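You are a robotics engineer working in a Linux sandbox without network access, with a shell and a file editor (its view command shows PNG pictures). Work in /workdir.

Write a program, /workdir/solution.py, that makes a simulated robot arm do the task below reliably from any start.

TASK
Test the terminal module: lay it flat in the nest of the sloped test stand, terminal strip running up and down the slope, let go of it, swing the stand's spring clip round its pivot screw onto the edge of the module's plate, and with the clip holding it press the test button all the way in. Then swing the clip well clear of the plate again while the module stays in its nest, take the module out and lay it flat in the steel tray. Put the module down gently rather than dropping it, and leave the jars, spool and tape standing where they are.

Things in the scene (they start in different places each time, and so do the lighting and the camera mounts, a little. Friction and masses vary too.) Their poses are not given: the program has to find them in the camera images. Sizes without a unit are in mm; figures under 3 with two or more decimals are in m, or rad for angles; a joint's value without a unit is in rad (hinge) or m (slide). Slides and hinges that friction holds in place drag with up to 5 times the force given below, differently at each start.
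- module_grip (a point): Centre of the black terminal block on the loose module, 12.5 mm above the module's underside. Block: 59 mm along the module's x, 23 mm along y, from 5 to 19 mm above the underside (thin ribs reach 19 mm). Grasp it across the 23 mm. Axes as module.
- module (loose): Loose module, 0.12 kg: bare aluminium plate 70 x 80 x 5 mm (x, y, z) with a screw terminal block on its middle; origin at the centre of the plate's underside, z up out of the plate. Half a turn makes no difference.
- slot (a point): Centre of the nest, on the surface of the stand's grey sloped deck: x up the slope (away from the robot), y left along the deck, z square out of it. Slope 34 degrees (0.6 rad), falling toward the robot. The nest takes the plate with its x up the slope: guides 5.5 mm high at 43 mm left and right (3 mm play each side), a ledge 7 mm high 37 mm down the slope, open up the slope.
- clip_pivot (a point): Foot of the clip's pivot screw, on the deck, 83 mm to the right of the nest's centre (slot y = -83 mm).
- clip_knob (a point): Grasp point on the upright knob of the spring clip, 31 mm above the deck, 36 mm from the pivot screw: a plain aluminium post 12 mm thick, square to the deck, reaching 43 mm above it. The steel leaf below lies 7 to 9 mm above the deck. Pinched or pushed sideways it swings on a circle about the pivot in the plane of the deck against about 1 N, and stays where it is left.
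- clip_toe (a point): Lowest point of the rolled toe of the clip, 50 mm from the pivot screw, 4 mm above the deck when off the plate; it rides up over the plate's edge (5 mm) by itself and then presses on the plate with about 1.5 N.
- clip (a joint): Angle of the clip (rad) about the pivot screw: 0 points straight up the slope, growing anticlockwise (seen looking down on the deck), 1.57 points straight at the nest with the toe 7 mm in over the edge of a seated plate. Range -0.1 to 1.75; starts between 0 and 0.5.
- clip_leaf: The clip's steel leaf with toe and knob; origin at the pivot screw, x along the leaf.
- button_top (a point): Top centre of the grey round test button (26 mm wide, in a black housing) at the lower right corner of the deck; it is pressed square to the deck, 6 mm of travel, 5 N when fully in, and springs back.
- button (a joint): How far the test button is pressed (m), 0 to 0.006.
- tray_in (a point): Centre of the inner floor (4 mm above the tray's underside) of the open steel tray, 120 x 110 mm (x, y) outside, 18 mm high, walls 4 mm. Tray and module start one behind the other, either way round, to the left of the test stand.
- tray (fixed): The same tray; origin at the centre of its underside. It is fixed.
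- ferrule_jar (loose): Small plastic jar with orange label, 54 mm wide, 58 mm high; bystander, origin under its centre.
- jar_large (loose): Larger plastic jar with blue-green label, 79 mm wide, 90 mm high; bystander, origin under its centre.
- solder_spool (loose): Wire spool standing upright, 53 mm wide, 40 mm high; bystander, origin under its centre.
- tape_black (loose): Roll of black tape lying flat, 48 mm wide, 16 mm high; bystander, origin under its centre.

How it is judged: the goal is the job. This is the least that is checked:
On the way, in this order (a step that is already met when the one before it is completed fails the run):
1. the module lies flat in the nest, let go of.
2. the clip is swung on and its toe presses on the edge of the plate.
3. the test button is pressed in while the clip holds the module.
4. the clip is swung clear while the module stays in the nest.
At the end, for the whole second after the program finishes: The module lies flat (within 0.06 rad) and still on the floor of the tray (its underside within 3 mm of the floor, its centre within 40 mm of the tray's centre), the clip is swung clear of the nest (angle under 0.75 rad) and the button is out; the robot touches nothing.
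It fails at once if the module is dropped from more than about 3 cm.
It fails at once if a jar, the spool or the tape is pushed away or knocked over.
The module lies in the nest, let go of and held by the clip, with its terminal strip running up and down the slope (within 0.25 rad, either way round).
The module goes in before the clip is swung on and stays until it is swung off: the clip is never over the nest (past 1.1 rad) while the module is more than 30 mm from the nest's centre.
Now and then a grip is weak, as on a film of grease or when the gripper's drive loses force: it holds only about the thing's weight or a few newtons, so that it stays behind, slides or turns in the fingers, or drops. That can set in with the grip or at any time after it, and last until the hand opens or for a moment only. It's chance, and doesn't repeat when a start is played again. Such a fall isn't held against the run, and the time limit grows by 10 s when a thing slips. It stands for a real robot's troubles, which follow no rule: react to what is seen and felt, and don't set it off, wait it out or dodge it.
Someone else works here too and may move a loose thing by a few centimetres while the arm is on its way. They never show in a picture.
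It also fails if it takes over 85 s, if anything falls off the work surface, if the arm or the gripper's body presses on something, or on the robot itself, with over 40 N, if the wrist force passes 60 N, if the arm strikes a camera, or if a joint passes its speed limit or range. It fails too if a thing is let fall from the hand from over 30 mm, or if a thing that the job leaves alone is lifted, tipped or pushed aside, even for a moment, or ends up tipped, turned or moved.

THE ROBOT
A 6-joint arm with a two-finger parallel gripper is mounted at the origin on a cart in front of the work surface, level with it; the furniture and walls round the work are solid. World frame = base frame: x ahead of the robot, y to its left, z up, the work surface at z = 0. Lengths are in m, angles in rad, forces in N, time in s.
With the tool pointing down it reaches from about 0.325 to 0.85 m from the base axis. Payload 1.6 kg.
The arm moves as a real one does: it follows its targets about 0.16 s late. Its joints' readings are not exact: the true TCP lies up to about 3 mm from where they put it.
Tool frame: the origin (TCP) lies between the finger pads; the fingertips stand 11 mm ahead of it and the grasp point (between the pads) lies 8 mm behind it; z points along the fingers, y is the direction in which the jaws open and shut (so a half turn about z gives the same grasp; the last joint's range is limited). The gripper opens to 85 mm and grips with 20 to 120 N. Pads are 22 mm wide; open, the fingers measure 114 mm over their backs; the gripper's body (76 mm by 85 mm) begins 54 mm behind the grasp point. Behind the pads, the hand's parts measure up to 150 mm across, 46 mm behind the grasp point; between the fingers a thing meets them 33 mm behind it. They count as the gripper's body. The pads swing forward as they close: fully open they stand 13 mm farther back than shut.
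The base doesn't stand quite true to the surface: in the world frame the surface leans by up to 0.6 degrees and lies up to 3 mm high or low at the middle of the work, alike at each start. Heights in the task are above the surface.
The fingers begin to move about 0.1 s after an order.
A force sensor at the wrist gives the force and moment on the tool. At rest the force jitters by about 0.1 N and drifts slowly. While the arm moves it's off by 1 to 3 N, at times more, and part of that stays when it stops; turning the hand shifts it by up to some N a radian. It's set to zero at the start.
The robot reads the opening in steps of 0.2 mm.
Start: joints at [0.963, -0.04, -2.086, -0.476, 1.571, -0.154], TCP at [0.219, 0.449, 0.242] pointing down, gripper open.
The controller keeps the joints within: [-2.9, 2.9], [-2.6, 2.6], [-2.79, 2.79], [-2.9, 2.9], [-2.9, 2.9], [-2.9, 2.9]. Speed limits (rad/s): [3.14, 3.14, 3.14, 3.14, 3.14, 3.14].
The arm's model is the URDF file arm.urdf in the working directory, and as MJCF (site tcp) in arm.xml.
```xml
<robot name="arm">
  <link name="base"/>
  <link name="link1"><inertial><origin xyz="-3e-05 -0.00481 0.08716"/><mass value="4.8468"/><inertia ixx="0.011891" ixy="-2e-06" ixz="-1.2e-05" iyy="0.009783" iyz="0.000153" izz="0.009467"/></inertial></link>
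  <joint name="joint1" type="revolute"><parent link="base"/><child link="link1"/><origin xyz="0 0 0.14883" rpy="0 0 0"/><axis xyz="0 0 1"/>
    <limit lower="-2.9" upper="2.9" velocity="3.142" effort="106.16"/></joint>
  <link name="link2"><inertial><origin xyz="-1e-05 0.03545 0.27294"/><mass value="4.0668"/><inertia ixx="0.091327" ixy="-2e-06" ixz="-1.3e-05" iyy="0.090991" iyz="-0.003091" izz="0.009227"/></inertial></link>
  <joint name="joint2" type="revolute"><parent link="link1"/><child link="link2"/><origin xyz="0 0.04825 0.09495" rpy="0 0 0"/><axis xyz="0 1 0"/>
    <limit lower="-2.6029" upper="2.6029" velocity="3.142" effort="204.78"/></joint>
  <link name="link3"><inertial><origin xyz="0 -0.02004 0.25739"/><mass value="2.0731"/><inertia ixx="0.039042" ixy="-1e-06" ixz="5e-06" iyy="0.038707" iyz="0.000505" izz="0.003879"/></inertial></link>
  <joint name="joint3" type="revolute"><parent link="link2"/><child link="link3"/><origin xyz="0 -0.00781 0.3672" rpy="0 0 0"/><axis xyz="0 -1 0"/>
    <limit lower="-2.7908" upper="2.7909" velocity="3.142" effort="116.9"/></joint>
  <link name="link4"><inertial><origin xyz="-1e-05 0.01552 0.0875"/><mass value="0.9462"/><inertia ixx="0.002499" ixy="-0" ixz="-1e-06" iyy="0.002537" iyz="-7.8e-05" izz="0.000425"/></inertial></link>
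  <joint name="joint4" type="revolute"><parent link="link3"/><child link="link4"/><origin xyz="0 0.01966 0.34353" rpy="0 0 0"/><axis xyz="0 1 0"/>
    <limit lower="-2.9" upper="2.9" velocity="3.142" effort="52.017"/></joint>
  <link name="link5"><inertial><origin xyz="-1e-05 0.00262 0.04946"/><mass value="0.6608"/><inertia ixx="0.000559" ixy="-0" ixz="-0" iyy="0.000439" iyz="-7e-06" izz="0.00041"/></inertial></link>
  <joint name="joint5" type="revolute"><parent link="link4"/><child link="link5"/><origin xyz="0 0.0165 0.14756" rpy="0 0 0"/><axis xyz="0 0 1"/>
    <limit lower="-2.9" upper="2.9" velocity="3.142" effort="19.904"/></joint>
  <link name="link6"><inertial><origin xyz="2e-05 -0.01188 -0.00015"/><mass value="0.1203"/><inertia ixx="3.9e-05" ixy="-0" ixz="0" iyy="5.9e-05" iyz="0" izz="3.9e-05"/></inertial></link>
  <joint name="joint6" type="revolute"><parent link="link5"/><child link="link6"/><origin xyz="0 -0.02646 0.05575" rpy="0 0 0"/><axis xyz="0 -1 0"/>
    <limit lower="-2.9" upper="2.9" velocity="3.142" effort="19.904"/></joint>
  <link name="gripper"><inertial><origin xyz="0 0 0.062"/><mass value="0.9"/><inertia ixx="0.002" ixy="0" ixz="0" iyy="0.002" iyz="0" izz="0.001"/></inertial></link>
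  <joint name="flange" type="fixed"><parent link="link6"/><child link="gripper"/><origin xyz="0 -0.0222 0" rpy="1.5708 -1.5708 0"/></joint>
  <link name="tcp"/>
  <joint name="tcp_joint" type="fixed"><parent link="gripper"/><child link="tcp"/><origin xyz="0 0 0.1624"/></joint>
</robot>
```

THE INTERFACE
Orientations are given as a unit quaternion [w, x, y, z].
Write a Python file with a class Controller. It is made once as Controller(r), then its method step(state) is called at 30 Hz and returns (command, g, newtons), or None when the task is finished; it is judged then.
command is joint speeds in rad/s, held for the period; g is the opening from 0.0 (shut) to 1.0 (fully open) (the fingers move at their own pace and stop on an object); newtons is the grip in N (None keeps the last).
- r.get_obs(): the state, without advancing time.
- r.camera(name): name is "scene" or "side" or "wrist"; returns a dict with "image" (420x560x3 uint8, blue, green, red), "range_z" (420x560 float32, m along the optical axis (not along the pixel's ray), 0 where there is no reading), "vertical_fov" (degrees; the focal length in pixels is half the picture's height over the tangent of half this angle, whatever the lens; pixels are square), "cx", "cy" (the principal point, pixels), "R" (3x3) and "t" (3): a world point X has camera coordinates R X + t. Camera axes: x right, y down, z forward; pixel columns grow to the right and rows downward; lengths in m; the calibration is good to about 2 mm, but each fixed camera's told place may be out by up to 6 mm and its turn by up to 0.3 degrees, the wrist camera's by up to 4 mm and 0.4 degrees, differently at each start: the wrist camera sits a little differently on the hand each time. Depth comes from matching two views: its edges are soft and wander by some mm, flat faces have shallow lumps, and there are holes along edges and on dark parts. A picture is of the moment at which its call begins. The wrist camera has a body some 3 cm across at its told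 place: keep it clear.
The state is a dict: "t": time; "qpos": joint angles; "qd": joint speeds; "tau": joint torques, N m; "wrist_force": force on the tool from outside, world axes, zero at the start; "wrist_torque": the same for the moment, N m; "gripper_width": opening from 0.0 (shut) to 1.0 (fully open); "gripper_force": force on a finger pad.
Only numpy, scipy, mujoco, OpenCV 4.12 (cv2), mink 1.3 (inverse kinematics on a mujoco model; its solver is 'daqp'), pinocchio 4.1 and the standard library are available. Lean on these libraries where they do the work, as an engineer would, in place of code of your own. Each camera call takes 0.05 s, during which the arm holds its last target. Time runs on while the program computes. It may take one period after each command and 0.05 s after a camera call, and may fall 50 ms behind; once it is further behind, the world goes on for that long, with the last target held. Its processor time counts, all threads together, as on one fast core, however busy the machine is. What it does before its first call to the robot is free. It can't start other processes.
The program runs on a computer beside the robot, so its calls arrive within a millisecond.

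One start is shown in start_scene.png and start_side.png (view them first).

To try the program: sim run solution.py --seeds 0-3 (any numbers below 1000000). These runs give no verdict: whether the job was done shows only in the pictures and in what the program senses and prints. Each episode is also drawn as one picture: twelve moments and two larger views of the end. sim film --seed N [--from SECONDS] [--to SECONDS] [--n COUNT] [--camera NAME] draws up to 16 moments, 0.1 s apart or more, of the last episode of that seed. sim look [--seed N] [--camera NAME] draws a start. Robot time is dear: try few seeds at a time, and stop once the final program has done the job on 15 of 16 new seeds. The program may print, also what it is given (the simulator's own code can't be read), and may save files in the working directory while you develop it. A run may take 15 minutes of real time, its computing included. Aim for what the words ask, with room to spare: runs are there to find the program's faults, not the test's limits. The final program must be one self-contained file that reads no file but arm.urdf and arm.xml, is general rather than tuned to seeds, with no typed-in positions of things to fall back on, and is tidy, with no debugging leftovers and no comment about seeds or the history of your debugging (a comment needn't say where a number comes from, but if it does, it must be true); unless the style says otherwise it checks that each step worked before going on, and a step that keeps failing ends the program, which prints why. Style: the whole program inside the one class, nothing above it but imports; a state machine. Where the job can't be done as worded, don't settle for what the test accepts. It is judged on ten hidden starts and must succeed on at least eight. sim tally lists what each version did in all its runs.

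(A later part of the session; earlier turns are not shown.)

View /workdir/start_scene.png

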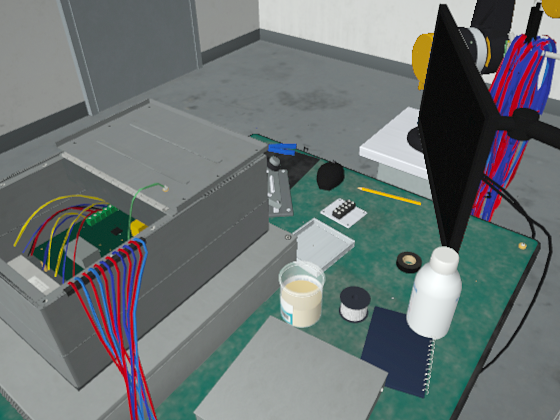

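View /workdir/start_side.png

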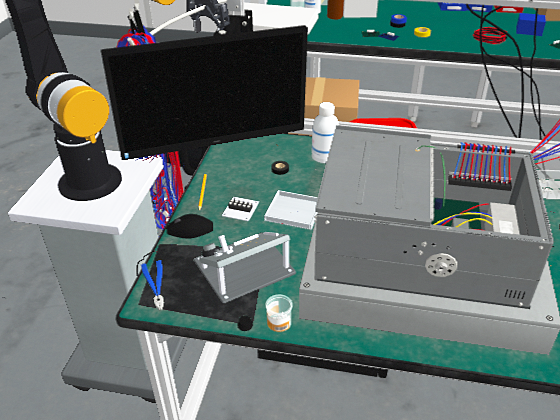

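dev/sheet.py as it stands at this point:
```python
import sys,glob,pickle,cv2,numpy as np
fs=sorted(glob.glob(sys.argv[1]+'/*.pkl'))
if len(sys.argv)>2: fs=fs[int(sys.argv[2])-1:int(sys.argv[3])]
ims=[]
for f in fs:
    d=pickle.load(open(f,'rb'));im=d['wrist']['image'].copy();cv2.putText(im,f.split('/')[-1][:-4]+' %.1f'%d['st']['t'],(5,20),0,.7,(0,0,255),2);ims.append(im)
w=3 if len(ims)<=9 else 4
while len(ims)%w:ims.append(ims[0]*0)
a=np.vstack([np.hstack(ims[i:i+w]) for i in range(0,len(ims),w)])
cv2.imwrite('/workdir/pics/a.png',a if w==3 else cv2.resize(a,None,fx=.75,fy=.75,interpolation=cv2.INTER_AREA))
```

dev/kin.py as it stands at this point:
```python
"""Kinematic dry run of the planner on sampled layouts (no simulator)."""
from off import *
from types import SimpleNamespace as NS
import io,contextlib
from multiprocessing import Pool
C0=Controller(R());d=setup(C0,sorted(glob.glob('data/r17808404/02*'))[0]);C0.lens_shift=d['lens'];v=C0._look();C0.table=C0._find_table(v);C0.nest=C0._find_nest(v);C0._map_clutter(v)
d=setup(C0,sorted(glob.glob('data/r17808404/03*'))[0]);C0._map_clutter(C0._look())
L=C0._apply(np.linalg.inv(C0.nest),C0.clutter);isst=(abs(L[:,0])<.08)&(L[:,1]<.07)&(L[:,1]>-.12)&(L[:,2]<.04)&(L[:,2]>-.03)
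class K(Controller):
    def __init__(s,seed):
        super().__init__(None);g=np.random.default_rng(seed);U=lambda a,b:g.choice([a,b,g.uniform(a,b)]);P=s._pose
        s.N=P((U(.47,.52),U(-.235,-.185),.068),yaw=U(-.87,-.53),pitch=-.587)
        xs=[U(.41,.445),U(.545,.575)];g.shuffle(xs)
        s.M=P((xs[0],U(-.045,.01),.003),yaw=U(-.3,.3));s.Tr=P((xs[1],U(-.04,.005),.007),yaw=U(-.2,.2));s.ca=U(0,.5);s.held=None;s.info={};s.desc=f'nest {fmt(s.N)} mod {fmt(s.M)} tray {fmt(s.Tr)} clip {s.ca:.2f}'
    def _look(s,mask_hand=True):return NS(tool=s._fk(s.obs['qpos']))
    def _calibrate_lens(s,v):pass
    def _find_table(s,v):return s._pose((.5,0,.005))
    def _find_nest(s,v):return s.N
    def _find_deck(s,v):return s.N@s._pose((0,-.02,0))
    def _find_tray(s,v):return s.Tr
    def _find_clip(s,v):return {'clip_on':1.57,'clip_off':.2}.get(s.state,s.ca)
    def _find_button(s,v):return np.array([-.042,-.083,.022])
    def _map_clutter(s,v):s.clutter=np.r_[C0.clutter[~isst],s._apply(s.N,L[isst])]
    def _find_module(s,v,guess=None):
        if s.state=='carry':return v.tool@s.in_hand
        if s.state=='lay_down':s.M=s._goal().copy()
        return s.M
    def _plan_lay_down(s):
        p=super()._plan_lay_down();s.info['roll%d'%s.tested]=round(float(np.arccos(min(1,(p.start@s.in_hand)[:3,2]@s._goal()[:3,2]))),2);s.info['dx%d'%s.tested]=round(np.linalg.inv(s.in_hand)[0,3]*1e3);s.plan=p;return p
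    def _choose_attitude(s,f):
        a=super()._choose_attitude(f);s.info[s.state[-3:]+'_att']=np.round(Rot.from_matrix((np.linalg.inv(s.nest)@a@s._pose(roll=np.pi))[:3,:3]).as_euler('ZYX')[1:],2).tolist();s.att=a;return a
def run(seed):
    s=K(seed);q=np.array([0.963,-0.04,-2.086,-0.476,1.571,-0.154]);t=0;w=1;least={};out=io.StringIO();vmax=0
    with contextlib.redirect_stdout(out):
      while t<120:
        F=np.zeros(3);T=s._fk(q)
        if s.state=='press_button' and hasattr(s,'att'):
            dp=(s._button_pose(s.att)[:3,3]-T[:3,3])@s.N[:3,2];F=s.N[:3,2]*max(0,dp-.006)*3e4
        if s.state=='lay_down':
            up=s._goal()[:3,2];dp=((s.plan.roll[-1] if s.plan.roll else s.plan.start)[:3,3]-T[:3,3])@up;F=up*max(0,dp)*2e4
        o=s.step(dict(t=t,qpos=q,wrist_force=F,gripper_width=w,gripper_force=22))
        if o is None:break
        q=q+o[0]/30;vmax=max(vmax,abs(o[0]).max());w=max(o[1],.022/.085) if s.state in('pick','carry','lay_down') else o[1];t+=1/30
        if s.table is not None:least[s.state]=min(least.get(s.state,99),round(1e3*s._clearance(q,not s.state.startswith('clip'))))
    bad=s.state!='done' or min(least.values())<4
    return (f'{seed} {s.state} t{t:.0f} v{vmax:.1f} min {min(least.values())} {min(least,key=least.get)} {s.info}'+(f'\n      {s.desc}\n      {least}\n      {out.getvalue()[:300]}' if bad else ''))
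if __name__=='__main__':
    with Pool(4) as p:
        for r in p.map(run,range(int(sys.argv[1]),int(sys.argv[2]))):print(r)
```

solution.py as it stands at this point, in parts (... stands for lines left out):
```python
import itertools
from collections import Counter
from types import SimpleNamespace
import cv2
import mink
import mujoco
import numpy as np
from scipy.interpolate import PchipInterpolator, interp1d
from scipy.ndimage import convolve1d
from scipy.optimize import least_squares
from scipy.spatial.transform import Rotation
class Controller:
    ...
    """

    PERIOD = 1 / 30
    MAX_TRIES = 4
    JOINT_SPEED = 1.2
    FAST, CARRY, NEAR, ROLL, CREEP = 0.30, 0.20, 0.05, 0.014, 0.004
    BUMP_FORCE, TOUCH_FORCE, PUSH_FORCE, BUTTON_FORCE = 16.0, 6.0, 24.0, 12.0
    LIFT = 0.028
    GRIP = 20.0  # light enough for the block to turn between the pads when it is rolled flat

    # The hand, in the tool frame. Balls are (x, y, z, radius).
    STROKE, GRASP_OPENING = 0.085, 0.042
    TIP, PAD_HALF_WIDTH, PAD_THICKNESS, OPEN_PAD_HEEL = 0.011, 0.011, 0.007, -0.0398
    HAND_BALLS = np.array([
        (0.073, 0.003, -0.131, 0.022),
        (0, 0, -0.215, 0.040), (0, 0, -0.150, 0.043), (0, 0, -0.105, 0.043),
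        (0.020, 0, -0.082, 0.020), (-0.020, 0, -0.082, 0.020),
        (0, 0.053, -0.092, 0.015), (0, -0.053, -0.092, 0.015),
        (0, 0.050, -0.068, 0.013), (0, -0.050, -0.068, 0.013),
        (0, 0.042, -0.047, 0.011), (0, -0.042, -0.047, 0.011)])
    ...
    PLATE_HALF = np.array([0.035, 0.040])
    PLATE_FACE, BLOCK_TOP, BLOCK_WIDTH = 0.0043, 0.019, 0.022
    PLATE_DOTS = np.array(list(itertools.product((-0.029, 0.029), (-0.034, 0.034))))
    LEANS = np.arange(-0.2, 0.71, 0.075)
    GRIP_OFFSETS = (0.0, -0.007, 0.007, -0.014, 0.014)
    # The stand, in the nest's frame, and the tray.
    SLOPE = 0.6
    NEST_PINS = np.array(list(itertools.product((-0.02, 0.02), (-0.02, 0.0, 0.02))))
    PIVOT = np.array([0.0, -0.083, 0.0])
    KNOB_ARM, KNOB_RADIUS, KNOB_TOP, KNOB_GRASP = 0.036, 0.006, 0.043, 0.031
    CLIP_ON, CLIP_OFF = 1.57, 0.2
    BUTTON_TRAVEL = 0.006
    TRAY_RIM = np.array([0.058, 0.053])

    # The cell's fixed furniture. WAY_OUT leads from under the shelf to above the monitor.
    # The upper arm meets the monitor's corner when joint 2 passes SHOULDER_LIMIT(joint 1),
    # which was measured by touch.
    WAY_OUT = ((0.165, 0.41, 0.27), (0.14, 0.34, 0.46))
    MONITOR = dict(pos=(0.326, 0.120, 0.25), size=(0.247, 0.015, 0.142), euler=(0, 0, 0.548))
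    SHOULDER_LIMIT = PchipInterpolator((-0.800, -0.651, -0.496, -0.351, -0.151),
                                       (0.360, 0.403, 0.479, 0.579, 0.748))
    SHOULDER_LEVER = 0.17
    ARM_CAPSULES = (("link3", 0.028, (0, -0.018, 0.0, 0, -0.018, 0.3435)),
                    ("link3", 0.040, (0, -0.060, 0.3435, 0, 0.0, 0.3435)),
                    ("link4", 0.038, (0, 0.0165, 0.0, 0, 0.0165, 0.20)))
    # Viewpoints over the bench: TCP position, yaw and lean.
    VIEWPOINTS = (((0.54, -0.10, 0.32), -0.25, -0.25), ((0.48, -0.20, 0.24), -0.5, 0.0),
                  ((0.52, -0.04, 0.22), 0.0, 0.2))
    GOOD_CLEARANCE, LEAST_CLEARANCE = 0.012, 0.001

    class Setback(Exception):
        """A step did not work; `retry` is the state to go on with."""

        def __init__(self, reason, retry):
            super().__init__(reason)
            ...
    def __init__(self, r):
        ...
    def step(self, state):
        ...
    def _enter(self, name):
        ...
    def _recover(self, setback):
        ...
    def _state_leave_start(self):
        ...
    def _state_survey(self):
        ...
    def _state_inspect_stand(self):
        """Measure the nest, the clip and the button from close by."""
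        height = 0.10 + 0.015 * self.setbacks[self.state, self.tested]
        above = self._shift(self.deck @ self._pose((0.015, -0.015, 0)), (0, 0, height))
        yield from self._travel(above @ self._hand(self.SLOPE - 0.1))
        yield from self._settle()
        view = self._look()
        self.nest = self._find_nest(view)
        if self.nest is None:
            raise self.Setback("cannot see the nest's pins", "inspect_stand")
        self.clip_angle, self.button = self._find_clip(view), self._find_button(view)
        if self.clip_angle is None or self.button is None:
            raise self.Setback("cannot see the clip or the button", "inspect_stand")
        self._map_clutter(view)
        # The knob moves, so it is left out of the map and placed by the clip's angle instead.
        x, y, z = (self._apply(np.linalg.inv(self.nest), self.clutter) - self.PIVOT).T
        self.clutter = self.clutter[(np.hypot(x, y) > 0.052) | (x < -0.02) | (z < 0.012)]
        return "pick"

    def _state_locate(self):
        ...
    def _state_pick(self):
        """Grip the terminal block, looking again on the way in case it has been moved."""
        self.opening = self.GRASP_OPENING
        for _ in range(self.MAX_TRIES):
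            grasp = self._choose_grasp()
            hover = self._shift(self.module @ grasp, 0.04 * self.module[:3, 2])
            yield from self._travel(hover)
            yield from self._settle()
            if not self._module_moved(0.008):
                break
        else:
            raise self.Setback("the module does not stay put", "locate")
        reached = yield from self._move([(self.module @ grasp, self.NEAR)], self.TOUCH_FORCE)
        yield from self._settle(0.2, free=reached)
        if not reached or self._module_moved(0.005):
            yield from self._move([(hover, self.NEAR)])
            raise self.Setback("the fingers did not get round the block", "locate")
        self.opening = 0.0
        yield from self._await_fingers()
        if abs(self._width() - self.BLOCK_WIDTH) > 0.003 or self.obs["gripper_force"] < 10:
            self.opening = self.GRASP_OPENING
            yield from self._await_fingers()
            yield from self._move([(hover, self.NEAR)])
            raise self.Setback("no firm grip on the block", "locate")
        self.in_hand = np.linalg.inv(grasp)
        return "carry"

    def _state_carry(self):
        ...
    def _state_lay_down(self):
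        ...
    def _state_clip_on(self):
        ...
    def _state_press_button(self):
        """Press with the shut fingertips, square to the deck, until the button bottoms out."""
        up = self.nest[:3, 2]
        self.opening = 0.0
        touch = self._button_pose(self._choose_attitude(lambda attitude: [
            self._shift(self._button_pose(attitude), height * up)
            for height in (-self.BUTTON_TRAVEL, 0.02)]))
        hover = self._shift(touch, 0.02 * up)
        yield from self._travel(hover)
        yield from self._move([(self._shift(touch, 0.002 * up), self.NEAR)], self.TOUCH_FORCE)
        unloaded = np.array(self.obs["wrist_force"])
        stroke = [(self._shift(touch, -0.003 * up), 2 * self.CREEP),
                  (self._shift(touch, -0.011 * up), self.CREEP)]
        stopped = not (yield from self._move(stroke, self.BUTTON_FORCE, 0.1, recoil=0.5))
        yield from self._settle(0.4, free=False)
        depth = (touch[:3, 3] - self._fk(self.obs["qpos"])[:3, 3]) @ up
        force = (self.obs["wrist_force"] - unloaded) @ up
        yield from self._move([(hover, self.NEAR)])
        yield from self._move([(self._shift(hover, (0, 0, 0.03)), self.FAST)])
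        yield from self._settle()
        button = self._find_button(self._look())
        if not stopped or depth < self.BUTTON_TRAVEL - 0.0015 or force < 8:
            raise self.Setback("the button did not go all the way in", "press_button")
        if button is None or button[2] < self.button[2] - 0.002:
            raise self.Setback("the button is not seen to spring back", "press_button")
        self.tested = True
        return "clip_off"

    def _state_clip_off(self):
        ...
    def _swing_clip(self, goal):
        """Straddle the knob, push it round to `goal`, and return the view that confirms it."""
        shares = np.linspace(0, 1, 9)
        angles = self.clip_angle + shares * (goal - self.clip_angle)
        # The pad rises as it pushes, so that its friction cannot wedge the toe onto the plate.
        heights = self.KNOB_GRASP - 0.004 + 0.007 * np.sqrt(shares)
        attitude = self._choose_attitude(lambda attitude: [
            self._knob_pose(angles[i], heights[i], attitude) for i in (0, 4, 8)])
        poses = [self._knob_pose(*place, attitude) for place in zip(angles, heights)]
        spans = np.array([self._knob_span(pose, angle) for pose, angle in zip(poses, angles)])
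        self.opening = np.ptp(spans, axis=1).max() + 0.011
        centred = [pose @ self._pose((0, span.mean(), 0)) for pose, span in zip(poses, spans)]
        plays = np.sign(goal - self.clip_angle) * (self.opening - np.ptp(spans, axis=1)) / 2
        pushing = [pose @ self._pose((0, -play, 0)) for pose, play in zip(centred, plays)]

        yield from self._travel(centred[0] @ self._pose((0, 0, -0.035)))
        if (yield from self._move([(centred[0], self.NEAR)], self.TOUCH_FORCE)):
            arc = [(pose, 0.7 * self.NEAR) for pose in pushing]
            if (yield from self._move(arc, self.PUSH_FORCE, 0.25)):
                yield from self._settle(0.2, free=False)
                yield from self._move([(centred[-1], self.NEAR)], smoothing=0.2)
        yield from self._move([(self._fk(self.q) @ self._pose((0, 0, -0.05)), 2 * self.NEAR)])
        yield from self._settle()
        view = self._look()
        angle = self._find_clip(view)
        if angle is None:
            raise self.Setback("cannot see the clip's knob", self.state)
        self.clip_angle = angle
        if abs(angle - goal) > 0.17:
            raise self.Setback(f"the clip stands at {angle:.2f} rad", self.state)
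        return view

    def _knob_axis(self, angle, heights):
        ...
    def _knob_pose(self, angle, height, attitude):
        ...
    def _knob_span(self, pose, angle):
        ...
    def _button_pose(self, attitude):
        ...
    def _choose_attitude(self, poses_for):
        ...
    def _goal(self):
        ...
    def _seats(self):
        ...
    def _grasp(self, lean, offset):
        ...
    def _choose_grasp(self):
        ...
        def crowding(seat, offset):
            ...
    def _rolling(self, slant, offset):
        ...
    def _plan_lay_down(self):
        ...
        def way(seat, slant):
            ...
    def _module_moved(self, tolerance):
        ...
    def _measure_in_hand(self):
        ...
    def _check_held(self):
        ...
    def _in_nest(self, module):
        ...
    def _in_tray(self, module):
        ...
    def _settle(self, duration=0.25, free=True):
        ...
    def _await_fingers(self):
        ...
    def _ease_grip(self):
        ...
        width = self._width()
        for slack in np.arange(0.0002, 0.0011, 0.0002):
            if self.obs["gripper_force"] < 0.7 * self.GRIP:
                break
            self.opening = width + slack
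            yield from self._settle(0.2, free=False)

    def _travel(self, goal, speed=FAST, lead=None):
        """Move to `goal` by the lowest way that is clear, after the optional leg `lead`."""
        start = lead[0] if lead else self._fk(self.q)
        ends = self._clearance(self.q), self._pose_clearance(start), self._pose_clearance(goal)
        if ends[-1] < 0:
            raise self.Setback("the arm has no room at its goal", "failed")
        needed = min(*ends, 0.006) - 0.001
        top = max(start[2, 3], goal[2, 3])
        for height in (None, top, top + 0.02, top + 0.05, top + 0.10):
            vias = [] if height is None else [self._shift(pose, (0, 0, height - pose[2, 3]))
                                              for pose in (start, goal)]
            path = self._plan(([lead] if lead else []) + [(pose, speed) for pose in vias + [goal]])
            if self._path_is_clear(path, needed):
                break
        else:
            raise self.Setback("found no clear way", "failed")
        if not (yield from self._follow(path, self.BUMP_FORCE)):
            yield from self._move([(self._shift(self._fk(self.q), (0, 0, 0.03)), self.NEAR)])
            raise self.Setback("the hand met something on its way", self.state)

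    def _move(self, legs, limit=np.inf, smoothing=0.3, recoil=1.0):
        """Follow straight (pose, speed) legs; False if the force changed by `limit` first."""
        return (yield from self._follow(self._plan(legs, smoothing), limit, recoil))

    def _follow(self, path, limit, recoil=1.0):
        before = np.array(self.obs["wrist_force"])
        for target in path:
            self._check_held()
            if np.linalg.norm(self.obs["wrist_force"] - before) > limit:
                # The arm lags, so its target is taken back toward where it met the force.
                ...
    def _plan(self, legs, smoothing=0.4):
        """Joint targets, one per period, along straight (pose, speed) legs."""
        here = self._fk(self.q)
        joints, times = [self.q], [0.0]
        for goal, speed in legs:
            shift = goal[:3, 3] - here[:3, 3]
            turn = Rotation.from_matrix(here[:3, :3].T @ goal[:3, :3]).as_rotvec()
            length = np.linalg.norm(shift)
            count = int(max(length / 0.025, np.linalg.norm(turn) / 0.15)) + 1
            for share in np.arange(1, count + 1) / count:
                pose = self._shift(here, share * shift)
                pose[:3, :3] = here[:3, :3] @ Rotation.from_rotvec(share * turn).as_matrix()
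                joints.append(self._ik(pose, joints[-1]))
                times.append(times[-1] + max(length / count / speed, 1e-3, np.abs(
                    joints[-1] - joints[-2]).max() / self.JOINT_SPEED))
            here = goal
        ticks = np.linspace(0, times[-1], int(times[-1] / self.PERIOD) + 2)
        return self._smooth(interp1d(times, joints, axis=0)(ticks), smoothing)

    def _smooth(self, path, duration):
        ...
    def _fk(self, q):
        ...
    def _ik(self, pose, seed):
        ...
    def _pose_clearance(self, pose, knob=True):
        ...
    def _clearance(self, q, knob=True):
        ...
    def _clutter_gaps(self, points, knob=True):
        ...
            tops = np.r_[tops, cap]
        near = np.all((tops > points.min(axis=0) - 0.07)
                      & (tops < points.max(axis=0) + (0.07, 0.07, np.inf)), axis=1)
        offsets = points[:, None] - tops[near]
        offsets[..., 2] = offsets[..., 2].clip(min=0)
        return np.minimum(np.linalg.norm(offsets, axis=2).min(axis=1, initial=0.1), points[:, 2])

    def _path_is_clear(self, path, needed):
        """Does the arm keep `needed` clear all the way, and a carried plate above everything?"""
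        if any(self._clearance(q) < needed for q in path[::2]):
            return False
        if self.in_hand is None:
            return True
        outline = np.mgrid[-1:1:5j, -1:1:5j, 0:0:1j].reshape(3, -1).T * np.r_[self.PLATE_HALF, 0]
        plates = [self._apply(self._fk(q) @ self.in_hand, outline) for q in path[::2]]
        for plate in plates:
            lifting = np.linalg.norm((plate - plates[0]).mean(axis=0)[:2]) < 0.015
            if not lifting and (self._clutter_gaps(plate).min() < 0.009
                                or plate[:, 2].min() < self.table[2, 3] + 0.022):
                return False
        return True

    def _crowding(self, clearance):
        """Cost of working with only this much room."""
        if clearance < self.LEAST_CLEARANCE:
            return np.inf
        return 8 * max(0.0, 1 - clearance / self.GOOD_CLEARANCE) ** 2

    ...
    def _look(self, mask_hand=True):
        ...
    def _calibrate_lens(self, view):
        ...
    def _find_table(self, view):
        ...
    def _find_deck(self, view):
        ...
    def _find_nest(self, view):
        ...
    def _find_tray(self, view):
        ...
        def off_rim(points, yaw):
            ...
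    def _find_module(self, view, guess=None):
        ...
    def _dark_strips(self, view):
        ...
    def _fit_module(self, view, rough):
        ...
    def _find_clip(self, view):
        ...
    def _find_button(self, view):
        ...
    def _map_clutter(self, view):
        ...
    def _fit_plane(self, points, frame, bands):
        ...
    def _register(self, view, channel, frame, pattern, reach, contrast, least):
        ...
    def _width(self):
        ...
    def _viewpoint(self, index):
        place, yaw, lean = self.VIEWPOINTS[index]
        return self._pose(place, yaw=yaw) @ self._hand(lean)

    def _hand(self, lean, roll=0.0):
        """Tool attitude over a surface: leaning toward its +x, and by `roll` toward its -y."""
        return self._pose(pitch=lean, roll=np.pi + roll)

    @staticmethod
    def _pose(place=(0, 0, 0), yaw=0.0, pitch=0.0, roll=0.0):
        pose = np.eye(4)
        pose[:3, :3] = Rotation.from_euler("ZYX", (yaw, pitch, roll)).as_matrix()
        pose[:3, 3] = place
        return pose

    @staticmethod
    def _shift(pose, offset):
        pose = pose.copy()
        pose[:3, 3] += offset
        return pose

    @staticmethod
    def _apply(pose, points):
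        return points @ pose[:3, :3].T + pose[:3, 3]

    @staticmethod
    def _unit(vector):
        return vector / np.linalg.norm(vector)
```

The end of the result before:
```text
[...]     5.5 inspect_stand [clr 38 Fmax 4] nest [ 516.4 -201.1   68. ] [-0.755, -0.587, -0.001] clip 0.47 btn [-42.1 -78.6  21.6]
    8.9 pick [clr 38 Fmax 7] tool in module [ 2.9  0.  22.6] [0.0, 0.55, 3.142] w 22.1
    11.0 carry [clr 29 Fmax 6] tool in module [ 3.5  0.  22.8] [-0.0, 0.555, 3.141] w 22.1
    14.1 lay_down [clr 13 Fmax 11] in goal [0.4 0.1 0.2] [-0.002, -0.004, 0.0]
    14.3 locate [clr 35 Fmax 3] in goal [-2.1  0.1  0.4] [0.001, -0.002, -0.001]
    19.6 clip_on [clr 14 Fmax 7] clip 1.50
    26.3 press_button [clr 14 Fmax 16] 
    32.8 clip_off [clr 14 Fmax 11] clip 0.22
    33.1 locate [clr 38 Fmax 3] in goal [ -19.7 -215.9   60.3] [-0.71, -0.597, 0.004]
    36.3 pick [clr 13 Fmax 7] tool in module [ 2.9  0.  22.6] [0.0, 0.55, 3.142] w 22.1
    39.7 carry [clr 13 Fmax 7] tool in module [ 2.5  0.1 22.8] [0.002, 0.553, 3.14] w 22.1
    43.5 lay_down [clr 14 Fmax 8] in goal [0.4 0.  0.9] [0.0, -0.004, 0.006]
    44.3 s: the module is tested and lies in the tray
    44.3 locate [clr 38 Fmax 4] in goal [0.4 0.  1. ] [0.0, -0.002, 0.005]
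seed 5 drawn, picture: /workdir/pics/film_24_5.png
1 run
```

```bash
cd /workdir; sed -i 's/(L\[:,2\]<.04)/(L[:,2]<.06)/' dev/kin.py; OMP_NUM_THREADS=1 python dev/kin.py 0 32 | grep -A3 failed | cut -c1-220; D=data/r18200578; sed 's/tau.*//' $D/log.txt | awk '$1>40.2 && $1<42.9' | awk 'NR%3==0'; python dev/sheet.py $D 2 17
```

View /workdir/pics/a.png

```text
40.29 lay_down [541.4  15.4  49.9] [541.4  15.5  41.7] F [ 3.1 -1.6 -2.3] w 22.1 g 23.6 
40.39 lay_down [541.2  15.4  45. ] [541.4  15.5  38.8] F [ 2.3 -1.5 -2.2] w 22.1 g 23.6 
40.49 lay_down [541.1  15.4  40.9] [541.3  15.5  38.2] F [ 3.  -1.  -2.8] w 22.1 g 23.6 
40.59 lay_down [541.   15.4  38.7] [541.3  15.5  38.2] F [ 3.  -0.8 -2.5] w 22.1 g 23.6 
40.69 lay_down [541.2  15.4  38. ] [541.3  15.5  38.2] F [ 3.4 -0.5 -2.5] w 22.1 g 23.6 
40.79 lay_down [541.2  15.4  37.9] [541.3  15.5  38.2] F [ 3.  -0.7 -2.3] w 22.3 g 16.2 
40.89 lay_down [541.2  15.4  37.8] [541.3  15.5  38.2] F [ 3.1 -0.8 -2.1] w 22.5 g 9.7 
40.99 lay_down [541.2  15.5  37.8] [541.3  15.5  38. ] F [ 3.2 -0.7 -2.3] w 22.5 g 9.7 
41.09 lay_down [541.2  15.4  37.7] [541.3  15.5  36.8] F [ 2.8 -0.6 -2. ] w 22.5 g 9.7 
41.19 lay_down [541.2  15.4  37.1] [541.4  15.5  35.5] F [ 3.2 -0.6 -2.2] w 22.5 g 9.7 
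41.29 lay_down [541.2  15.5  36. ] [542.1  15.4  34.4] F [ 3.3 -0.6 -2.5] w 22.5 g 9.7 
41.39 lay_down [541.5  15.4  34.9] [543.1  15.4  33.5] F [ 4.1 -0.7  1.6] w 22.5 g 10.0 
41.49 lay_down [541.5  15.5  33.4] [544.1  15.3  32.5] F [ 3.8 -0.6  1.2] w 22.5 g 10.1 
41.59 lay_down [542.1  15.4  32.2] [545.   15.3  31.5] F [ 2.5 -1.2  0.1] w 22.5 g 10.0 
41.69 lay_down [543.3  15.4  31.3] [545.3  15.3  31.1] F [ 2.5 -0.7  0.3] w 22.5 g 10.0 
41.79 lay_down [544.2  15.3  30.7] [545.3  15.3  31. ] F [ 2.5 -0.7  0.5] w 22.5 g 10.0 
41.89 lay_down [544.7  15.3  30.5] [545.3  15.3  30.7] F [ 2.3 -0.6  0.8] w 22.5 g 10.0 
41.99 lay_down [544.9  15.3  30.4] [545.3  15.3  30.3] F [ 2.1 -0.7  1. ] w 22.5 g 10.0 
42.09 lay_down [545.3  15.2  30.4] [545.3  15.3  29.9] F [ 1.5 -0.6  3.8] w 22.5 g 10.3 
42.19 lay_down [545.6  15.2  30.3] [545.5  15.2  30. ] F [ 0.8 -0.6  7. ] w 22.5 g 10.5 
42.29 lay_down [545.9  15.2  30.3] [545.6  15.2  30.3] F [ 0.7 -0.4  7. ] w 22.5 g 10.5 
42.39 lay_down [545.9  15.2  30.3] [545.6  15.2  30.3] F [ 1.1 -0.6  6.3] w 22.5 g 10.5 
42.54 lay_down [545.9  15.2  30.3] [545.6  15.2  30.3] F [ 0.8 -0.6  6.2] w 22.5 g 10.5 
42.64 lay_down [545.7  15.2  30. ] [545.6  15.2  30.3] F [ 2.8 -0.8 -0.4] w 35.7 g 0.0 
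42.74 lay_down [545.7  15.2  29.9] [545.6  15.2  30.3] F [ 2.7 -0.7 -0.5] w 42.1 g 0.0 
42.84 lay_down [545.7  15.2  29.9] [545.6  15.2  30.4] F [ 2.7 -0.6 -0.5] w 42.1 g 0.0
```

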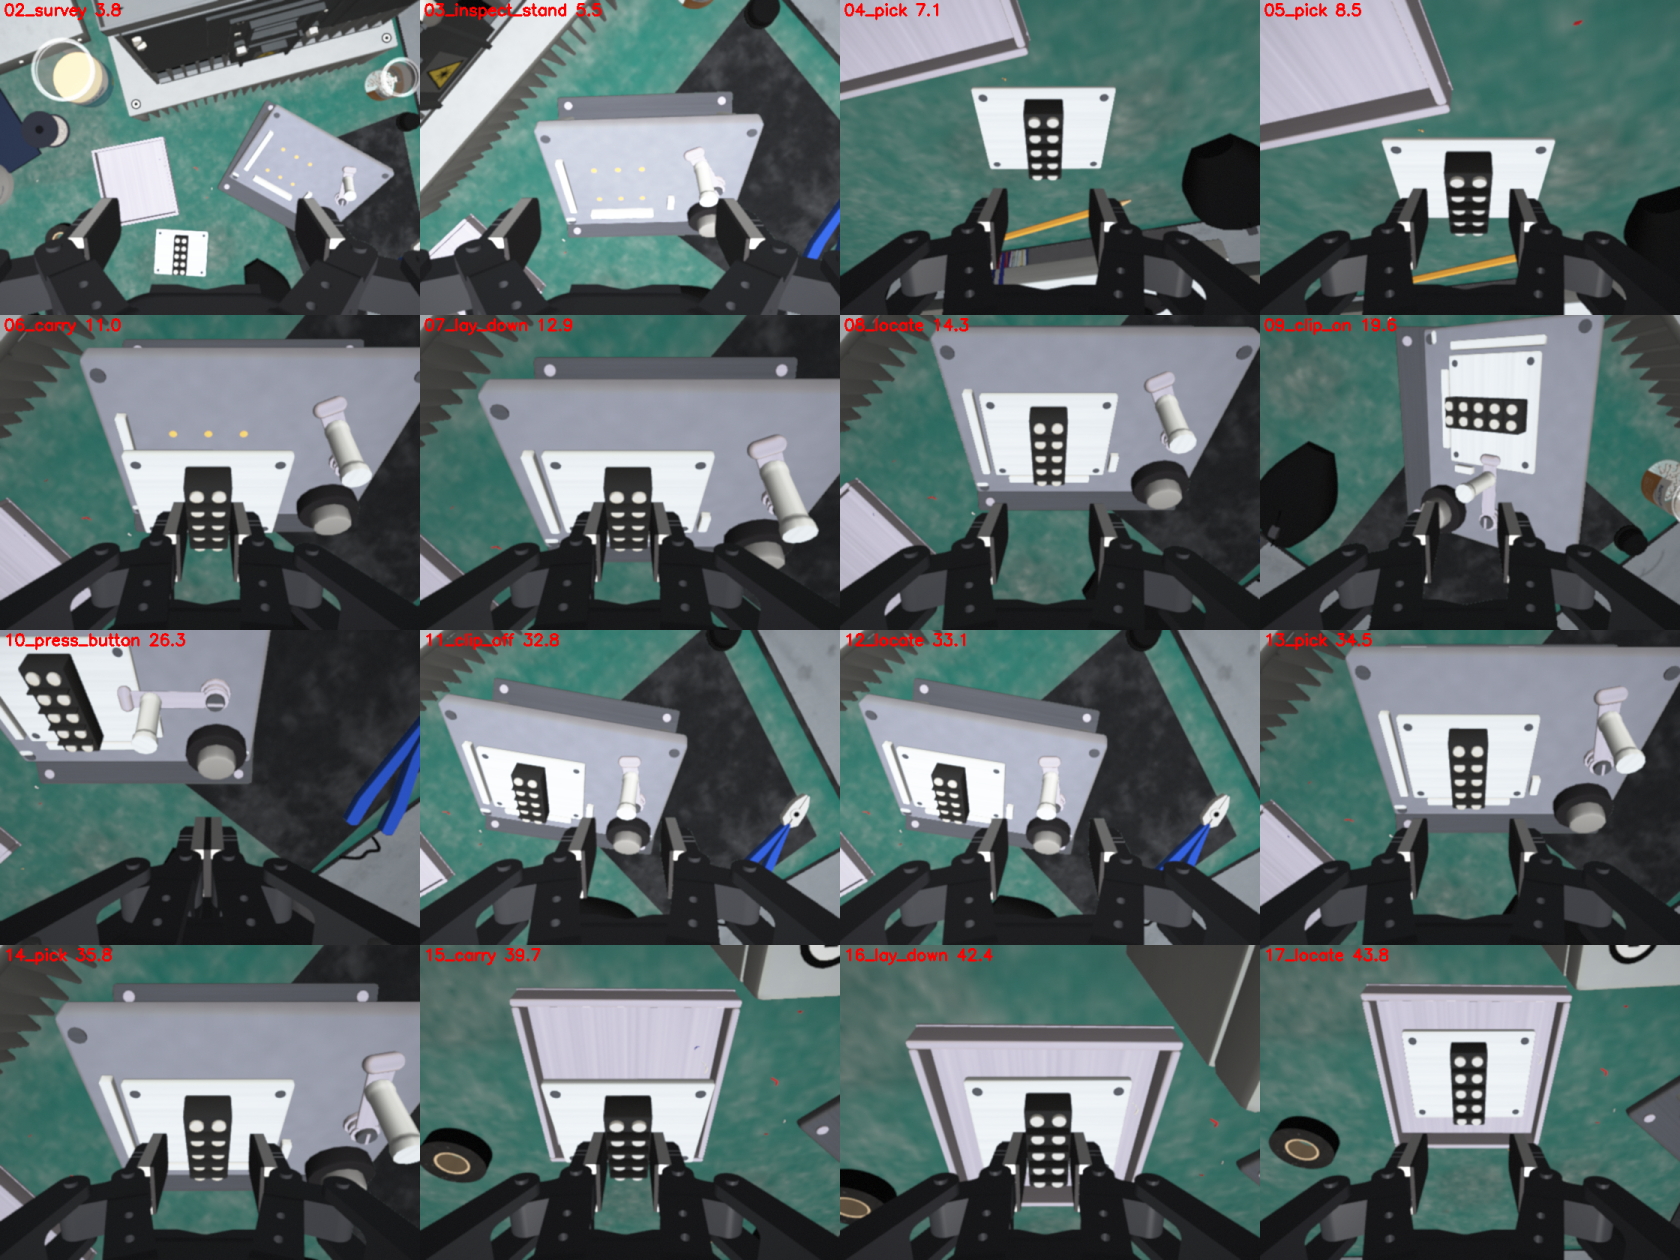

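```bash
cd /workdir; D=data/r18200578; sed 's/F .*//' $D/log.txt | awk '$1>36.2 && $1<39.7' | awk 'NR%6==0'; sed 's/F .*//' $D/log.txt | awk '$1>8.8 && $1<11' | awk 'NR%6==0'
```

```text
36.44 carry [ 507.7 -192.6   87.4] [ 507.4 -192.3   88.2] 
36.64 carry [ 507.3 -192.6   88.2] [ 504.2 -189.2   96.3] 
36.84 carry [ 503.1 -190.7   97.4] [ 499.4 -184.7  111.2] 
37.04 carry [ 499.1 -185.   114.2] [ 498.1 -183.3  142.4] 
37.24 carry [ 497.5 -182.3  144.9] [ 498.1 -183.2  181.7] 
37.44 carry [ 497.9 -181.4  182.6] [ 500.9 -170.9  208.6] 
37.64 carry [ 501.1 -166.9  205.7] [ 509.  -135.3  211.7] 
37.84 carry [ 509.  -132.4  211.2] [517.6 -96.7 211.7] 
38.04 carry [517.8 -93.5 211.7] [526.2 -58.1 211.8] 
38.24 carry [526.4 -55.  211.9] [534.9 -19.6 211.8] 
38.44 carry [535.1 -16.7 211.6] [541.3  10.3 202.8] 
38.64 carry [540.8   9.9 198.6] [542.6  15.2 168.3] 
38.84 carry [543.1  15.  165.1] [542.6  15.2 128.8] 
39.04 carry [543.2  15.3 126. ] [542.5  15.2  89.5] 
39.24 carry [542.9  15.4  87.9] [542.1  15.3  65. ] 
39.44 carry [542.2  15.4  66.9] [542.1  15.3  63. ] 
39.64 carry [542.4  15.4  63.5] [542.1  15.3  63. ] 
8.97 carry [423.8 -21.5  27.1] [423.6 -21.5  27.2] 
9.18 carry [423.8 -21.5  27.1] [423.9 -21.6  31. ] 
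9.38 carry [422.1 -21.   30.7] [425.  -22.2  44.1] 
9.57 carry [425.2 -22.2  44.8] [430.9 -33.3  57.7] 
9.78 carry [434.3 -36.7  59. ] [445.2 -64.7  69.6] 
9.97 carry [448.2 -67.3  70.9] [460.5 -98.7  81.6] 
10.18 carry [ 463.1 -101.6   82.8] [ 475.8 -132.7   93.6] 
10.38 carry [ 478.8 -135.8   96. ] [ 490.6 -166.   105.4] 
10.57 carry [ 492.2 -168.1  107.7] [ 497.8 -183.   111.7] 
10.78 carry [ 497.8 -182.9  113. ] [ 498.  -183.7  112. ] 
10.97 lay_down [ 498.4 -183.7  112.5] [ 498.2 -183.7  112.3]
```

```bash
cd /workdir; python - <<'E'
s=open('solution.py').read()
def rep(a,b):
    global s
    assert s.count(a)==1,(s.count(a),a)
    s=s.replace(a,b)
def between(a,b,new):
    global s
    i=s.index(a);j=s.index(b,i);s=s[:i]+new+s[j:]
between("    def _travel(","    def _move(",'''    def _travel(self, goal, speed=FAST, lead=None):
        """Move to `goal` by the lowest way that is clear, after the optional leg `lead`."""
        start = lead[0] if lead else self._fk(self.q)
        ends = self._clearance(self.q), self._pose_clearance(start), self._pose_clearance(goal)
        wanted = min(*ends, self.WAY_CLEARANCE) - 0.002
        top = max(start[2, 3], goal[2, 3])
        best, most = None, 0.0
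        for rise, bow in itertools.product((None, 0.0, 0.02, 0.05, 0.10), (0.0, 0.025, 0.05)):
            first, last = (pose if rise is None else self._shift(pose, (0, 0, top + rise - pose[2, 3]))
                           for pose in (start, goal))
            middle = self._shift(self._blend(first, last, 0.5), (-bow, 0, 0))
            path = self._plan(([lead] if lead else [])
                              + [(pose, speed) for pose in (first, middle, last, goal)])
            room = self._path_clearance(path)
            if room > most:
                best, most = path, room
            if most >= wanted:
                break
        if best is None or ends[-1] < 0:
            raise self.Setback("the arm has no clear way to its goal", "failed")
        if not (yield from self._follow(best, self.BUMP_FORCE)):
            yield from self._move([(self._shift(self._fk(self.q), (0, 0, 0.03)), self.NEAR)])
            raise self.Setback("the hand met something on its way", self.state)

''')
between("            shift = goal[:3, 3] - here","                times.append(",'''            turn = Rotation.from_matrix(here[:3, :3].T @ goal[:3, :3]).magnitude()
            length = np.linalg.norm(goal[:3, 3] - here[:3, 3])
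            count = int(max(length / 0.025, turn / 0.15)) + 1
            for share in np.arange(1, count + 1) / count:
                joints.append(self._ik(self._blend(here, goal, share), joints[-1]))
''')
between("    def _path_is_clear","    def _crowding",'''    def _path_clearance(self, path):
        """The least gap along a path, including that of a carried plate once it is lifted."""
        gaps = [self._clearance(q) for q in path[::2]]
        if self.in_hand is not None:
            outline = np.mgrid[-1:1:5j, -1:1:5j, 0:0:1j].reshape(3, -1).T * np.r_[self.PLATE_HALF, 0]
            plates = [self._apply(self._fk(q) @ self.in_hand, outline) for q in path[::2]]
            for plate in plates:
                if np.linalg.norm((plate - plates[0]).mean(axis=0)[:2]) > 0.018:
                    gaps.append(self._clutter_gaps(plate).min())
                    gaps.append(plate[:, 2].min() - self.table[2, 3] - self.TRAY_HEIGHT)
        return min(gaps)

''')
rep("TRAY_RIM = np.array([0.058, 0.053])","TRAY_RIM, TRAY_HEIGHT = np.array([0.058, 0.053]), 0.018")
rep("LIFT = 0.028","LIFT = 0.030")
rep("GOOD_CLEARANCE, LEAST_CLEARANCE = 0.012, 0.001","GOOD_CLEARANCE, WAY_CLEARANCE, LEAST_CLEARANCE = 0.018, 0.011, 0.001")
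rep('''    @staticmethod
    def _apply''','''    @staticmethod
    def _blend(first, last, share):
        turn = Rotation.from_matrix(first[:3, :3].T @ last[:3, :3]).as_rotvec()
        pose = first + share * (last - first)
        pose[:3, :3] = first[:3, :3] @ Rotation.from_rotvec(share * turn).as_matrix()
        return pose

    @staticmethod
    def _apply''')
rep("((0.54, -0.10, 0.32), -0.25, -0.25)","((0.525, -0.09, 0.32), -0.25, -0.25)")
rep("self._pose((0.015, -0.015, 0))","self._pose((0.012, -0.03, 0))")
between("        touch = self._button_pose(self._choose","        yield from self._move([(self._shift(touch, 0.002",'''        attitude = self._choose_attitude(lambda attitude: [
            self._shift(self._button_pose(attitude), height * up)
            for height in (-self.BUTTON_TRAVEL, 0.02)])
        hover = self._shift(self._button_pose(attitude), 0.02 * up + (0, 0, 0.025))
        yield from self._travel(hover)
        yield from self._settle()
        button = self._find_button(self._look())
        if button is None:
            raise self.Setback("cannot see the button", "press_button")
        self.button = button
        touch = self._button_pose(attitude)
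        yield from self._move([(self._shift(touch, 0.02 * up), 2 * self.NEAR)], self.TOUCH_FORCE)
''')
rep("""        yield from self._move([(hover, self.NEAR)])
        yield from self._move([(self._shift(hover, (0, 0, 0.03)), self.FAST)])
""","""        yield from self._move([(self._shift(touch, 0.01 * up), self.NEAR), (hover, 2 * self.NEAR)])
""")
open('solution.py','w').write(s)
k=open('dev/kin.py').read().replace("U(-.04,.005),.007","U(-.04,.02),.007").replace("U(-.045,.01)","U(-.045,.02)").replace("U(.545,.575)","U(.54,.57)")
k=k.replace("        if s.table is not None:least","        if s.state=='carry':s.info['zmax%d'%s.tested]=max(s.info.get('zmax%d'%s.tested,0),round(T[2,3]*1e3))\n        if s.table is not None:least")
open('dev/kin.py','w').write(k)
E
OMP_NUM_THREADS=1 python dev/kin.py 0 32 | cut -c1-250
```

```text
0 done t43 v1.2 min 2 carry {'roll0': 0.0, 'dx0': -11, 'zmax0': 106, '_on_att': [0.45, -0.55], 'ton_att': [0.55, -0.55], 'off_att': [0.45, -0.4], 'roll1': 0.3, 'dx1': 3, 'zmax1': 112}
      nest [ 520. -235.   68.] [-0.87, -0.587, 0.0] mod [441.9  20.    3. ] [0.19, 0.0, 0.0] tray [558.2  20.    7. ] [-0.187, 0.0, 0.0] clip 0.36
      {'inspect_stand': 30, 'pick': 4, 'carry': 2, 'lay_down': 4, 'locate': 30, 'clip_on': 10, 'press_button': 16, 'clip_off': 13}
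      43.4 s: the module is tested and lies in the tray

1 done t44 v1.2 min 10 lay_down {'roll0': 0.52, 'dx0': -13, 'zmax0': 133, '_on_att': [0.55, -0.2], 'ton_att': [0.75, -0.0], 'off_att': [0.65, -0.0], 'roll1': 0.0, 'dx1': 3, 'zmax1': 111}
2 done t44 v1.2 min 10 clip_on {'roll0': 0.38, 'dx0': 1, 'zmax0': 128, '_on_att': [0.65, -0.2], 'ton_att': [0.75, -0.0], 'off_att': [0.65, -0.2], 'roll1': 0.0, 'dx1': 4, 'zmax1': 111}
3 done t44 v1.2 min 13 lay_down {'roll0': 0.52, 'dx0': -13, 'zmax0': 133, '_on_att': [0.55, -0.0], 'ton_att': [0.65, -0.0], 'off_att': [0.55, -0.0], 'roll1': 0.0, 'dx1': 4, 'zmax1': 111}
4 done t44 v1.2 min 9 pick {'roll0': 0.38, 'dx0': -13, 'zmax0': 225, '_on_att': [0.55, -0.2], 'ton_att': [0.75, -0.2], 'off_att': [0.55, -0.2], 'roll1': 0.0, 'dx1': 3, 'zmax1': 110}
5 done t43 v1.2 min 17 carry {'roll0': 0.0, 'dx0': 3, 'zmax0': 114, '_on_att': [0.45, -0.0], 'ton_att': [0.65, -0.0], 'off_att': [0.55, -0.0], 'roll1': 0.3, 'dx1': 3, 'zmax1': 110}
6 done t43 v1.2 min 9 carry {'roll0': 0.0, 'dx0': 3, 'zmax0': 114, '_on_att': [0.55, -0.4], 'ton_att': [0.75, -0.2], 'off_att': [0.55, -0.2], 'roll1': 0.3, 'dx1': 3, 'zmax1': 111}
7 done t44 v1.2 min 15 lay_down {'roll0': 0.0, 'dx0': 3, 'zmax0': 114, '_on_att': [0.45, -0.0], 'ton_att': [0.65, -0.0], 'off_att': [0.55, -0.0], 'roll1': 0.6, 'dx1': 3, 'zmax1': 111}
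8 done t44 v1.2 min 13 press_button {'roll0': 0.38, 'dx0': -6, 'zmax0': 126, '_on_att': [0.65, -0.0], 'ton_att': [0.75, -0.0], 'off_att': [0.65, -0.0], 'roll1': 0.0, 'dx1': 3, 'zmax1': 110}
9 done t45 v1.2 min 4 clip_on {'roll0': 0.45, 'dx0': -13, 'zmax0': 229, '_on_att': [0.65, -0.4], 'ton_att': [0.75, -0.4], 'off_att': [0.65, -0.4], 'roll1': 0.0, 'dx1': -10, 'zmax1': 103}
10 done t44 v1.2 min 10 carry {'roll0': 0.0, 'dx0': 4, 'zmax0': 114, '_on_att': [0.55, -0.0], 'ton_att': [0.65, -0.0], 'off_att': [0.55, -0.0], 'roll1': 0.45, 'dx1': 3, 'zmax1': 112}
11 done t43 v1.2 min 10 pick {'roll0': 0.23, 'dx0': -6, 'zmax0': 119, '_on_att': [0.45, -0.0], 'ton_att': [0.65, -0.0], 'off_att': [0.45, -0.0], 'roll1': 0.0, 'dx1': 3, 'zmax1': 111}
12 done t45 v1.2 min 10 clip_on {'roll0': 0.68, 'dx0': -14, 'zmax0': 141, '_on_att': [0.65, -0.2], 'ton_att': [0.75, -0.2], 'off_att': [0.65, -0.2], 'roll1': 0.0, 'dx1': 4, 'zmax1': 111}
13 done t44 v1.2 min 13 carry {'roll0': 0.52, 'dx0': -14, 'zmax0': 133, '_on_att': [0.55, -0.0], 'ton_att': [0.65, -0.0], 'off_att': [0.55, -0.0], 'roll1': 0.0, 'dx1': 3, 'zmax1': 111}
14 done t42 v1.2 min 13 press_button {'roll0': 0.0, 'dx0': 3, 'zmax0': 114, '_on_att': [0.55, -0.4], 'ton_att': [0.75, -0.2], 'off_att': [0.55, -0.2], 'roll1': 0.3, 'dx1': 3, 'zmax1': 110}
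15 done t44 v1.2 min 8 clip_on {'roll0': 0.6, 'dx0': -14, 'zmax0': 138, '_on_att': [0.65, -0.4], 'ton_att': [0.75, -0.4], 'off_att': [0.65, -0.4], 'roll1': 0.0, 'dx1': 4, 'zmax1': 111}
16 done t42 v1.2 min 13 carry {'roll0': 0.0, 'dx0': 3, 'zmax0': 113, '_on_att': [0.45, -0.0], 'ton_att': [0.55, -0.0], 'off_att': [0.45, -0.0], 'roll1': 0.15, 'dx1': 3, 'zmax1': 110}
17 done t44 v1.2 min 12 pick {'roll0': 0.0, 'dx0': 3, 'zmax0': 114, '_on_att': [0.55, -0.0], 'ton_att': [0.65, -0.0], 'off_att': [0.55, -0.0], 'roll1': 0.6, 'dx1': -4, 'zmax1': 107}
18 done t43 v1.2 min 12 carry {'roll0': 0.0, 'dx0': 3, 'zmax0': 114, '_on_att': [0.55, -0.0], 'ton_att': [0.65, -0.0], 'off_att': [0.55, -0.0], 'roll1': 0.23, 'dx1': 3, 'zmax1': 111}
19 done t43 v1.2 min 6 clip_on {'roll0': 0.38, 'dx0': -12, 'zmax0': 125, '_on_att': [0.65, -0.55], 'ton_att': [0.75, -0.55], 'off_att': [0.65, -0.4], 'roll1': 0.0, 'dx1': -10, 'zmax1': 104}
20 done t43 v1.2 min 15 pick {'roll0': 0.0, 'dx0': 3, 'zmax0': 113, '_on_att': [0.45, -0.0], 'ton_att': [0.55, -0.0], 'off_att': [0.45, -0.0], 'roll1': 0.45, 'dx1': 2, 'zmax1': 110}
21 done t43 v1.2 min 13 pick {'roll0': 0.3, 'dx0': -6, 'zmax0': 123, '_on_att': [0.45, -0.0], 'ton_att': [0.55, -0.0], 'off_att': [0.45, -0.0], 'roll1': 0.0, 'dx1': 3, 'zmax1': 111}
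22 done t42 v1.2 min 4 pick {'roll0': 0.0, 'dx0': -11, 'zmax0': 106, '_on_att': [0.45, -0.55], 'ton_att': [0.55, -0.55], 'off_att': [0.45, -0.4], 'roll1': 0.22, 'dx1': -4, 'zmax1': 108}
23 done t43 v1.2 min 15 lay_down {'roll0': 0.22, 'dx0': 2, 'zmax0': 122, '_on_att': [0.55, -0.0], 'ton_att': [0.55, -0.0], 'off_att': [0.45, -0.0], 'roll1': 0.0, 'dx1': 3, 'zmax1': 111}
24 done t44 v1.2 min 17 pick {'roll0': 0.0, 'dx0': 3, 'zmax0': 113, '_on_att': [0.55, -0.0], 'ton_att': [0.65, -0.0], 'off_att': [0.55, -0.0], 'roll1': 0.53, 'dx1': 3, 'zmax1': 110}
25 done t45 v1.2 min 11 lay_down {'roll0': 0.68, 'dx0': -14, 'zmax0': 141, '_on_att': [0.55, -0.0], 'ton_att': [0.65, -0.0], 'off_att': [0.65, -0.0], 'roll1': 0.0, 'dx1': 4, 'zmax1': 111}
26 done t44 v1.2 min 3 lay_down {'roll0': 0.6, 'dx0': -14, 'zmax0': 137, '_on_att': [0.65, -0.4], 'ton_att': [0.75, -0.55], 'off_att': [0.55, -0.4], 'roll1': 0.0, 'dx1': -10, 'zmax1': 103}
      nest [ 520. -235.   68.] [-0.628, -0.587, -0.0] mod [559. -45.   3.] [-0.3, 0.0, 0.0] tray [429.2 -40.    7. ] [0.008, 0.0, 0.0] clip 0.10
      {'inspect_stand': 25, 'pick': 5, 'carry': 5, 'lay_down': 3, 'locate': 27, 'clip_on': 3, 'press_button': 8, 'clip_off': 6}
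      44.4 s: the module is tested and lies in the tray

27 done t43 v1.2 min 10 clip_on {'roll0': 0.0, 'dx0': 4, 'zmax0': 114, '_on_att': [0.65, -0.2], 'ton_att': [0.75, -0.0], 'off_att': [0.65, -0.2], 'roll1': 0.3, 'dx1': 3, 'zmax1': 112}
28 done t43 v1.2 min 18 lay_down {'roll0': 0.0, 'dx0': 3, 'zmax0': 113, '_on_att': [0.45, -0.0], 'ton_att': [0.55, -0.0], 'off_att': [0.45, -0.0], 'roll1': 0.23, 'dx1': 3, 'zmax1': 110}
29 done t44 v1.2 min 13 press_button {'roll0': 0.53, 'dx0': -13, 'zmax0': 133, '_on_att': [0.55, -0.2], 'ton_att': [0.75, -0.2], 'off_att': [0.55, -0.2], 'roll1': 0.0, 'dx1': 3, 'zmax1': 111}
30 done t42 v1.2 min 11 pick {'roll0': 0.15, 'dx0': 2, 'zmax0': 119, '_on_att': [0.45, -0.0], 'ton_att': [0.55, -0.0], 'off_att': [0.45, -0.0], 'roll1': 0.0, 'dx1': 3, 'zmax1': 110}
31 done t44 v1.2 min 3 lay_down {'roll0': 0.45, 'dx0': -13, 'zmax0': 129, '_on_att': [0.65, -0.4], 'ton_att': [0.75, -0.4], 'off_att': [0.65, -0.4], 'roll1': 0.0, 'dx1': -10, 'zmax1': 104}
      nest [ 520. -235.   68.] [-0.53, -0.587, 0.0] mod [541.5  20.    3. ] [-0.3, 0.0, 0.0] tray [411.4 -40.    7. ] [-0.116, 0.0, 0.0] clip 0.50
      {'inspect_stand': 23, 'pick': 5, 'carry': 5, 'lay_down': 3, 'locate': 22, 'clip_on': 3, 'press_button': 3, 'clip_off': 4}
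      43.5 s: the module is tested and lies in the tray
```

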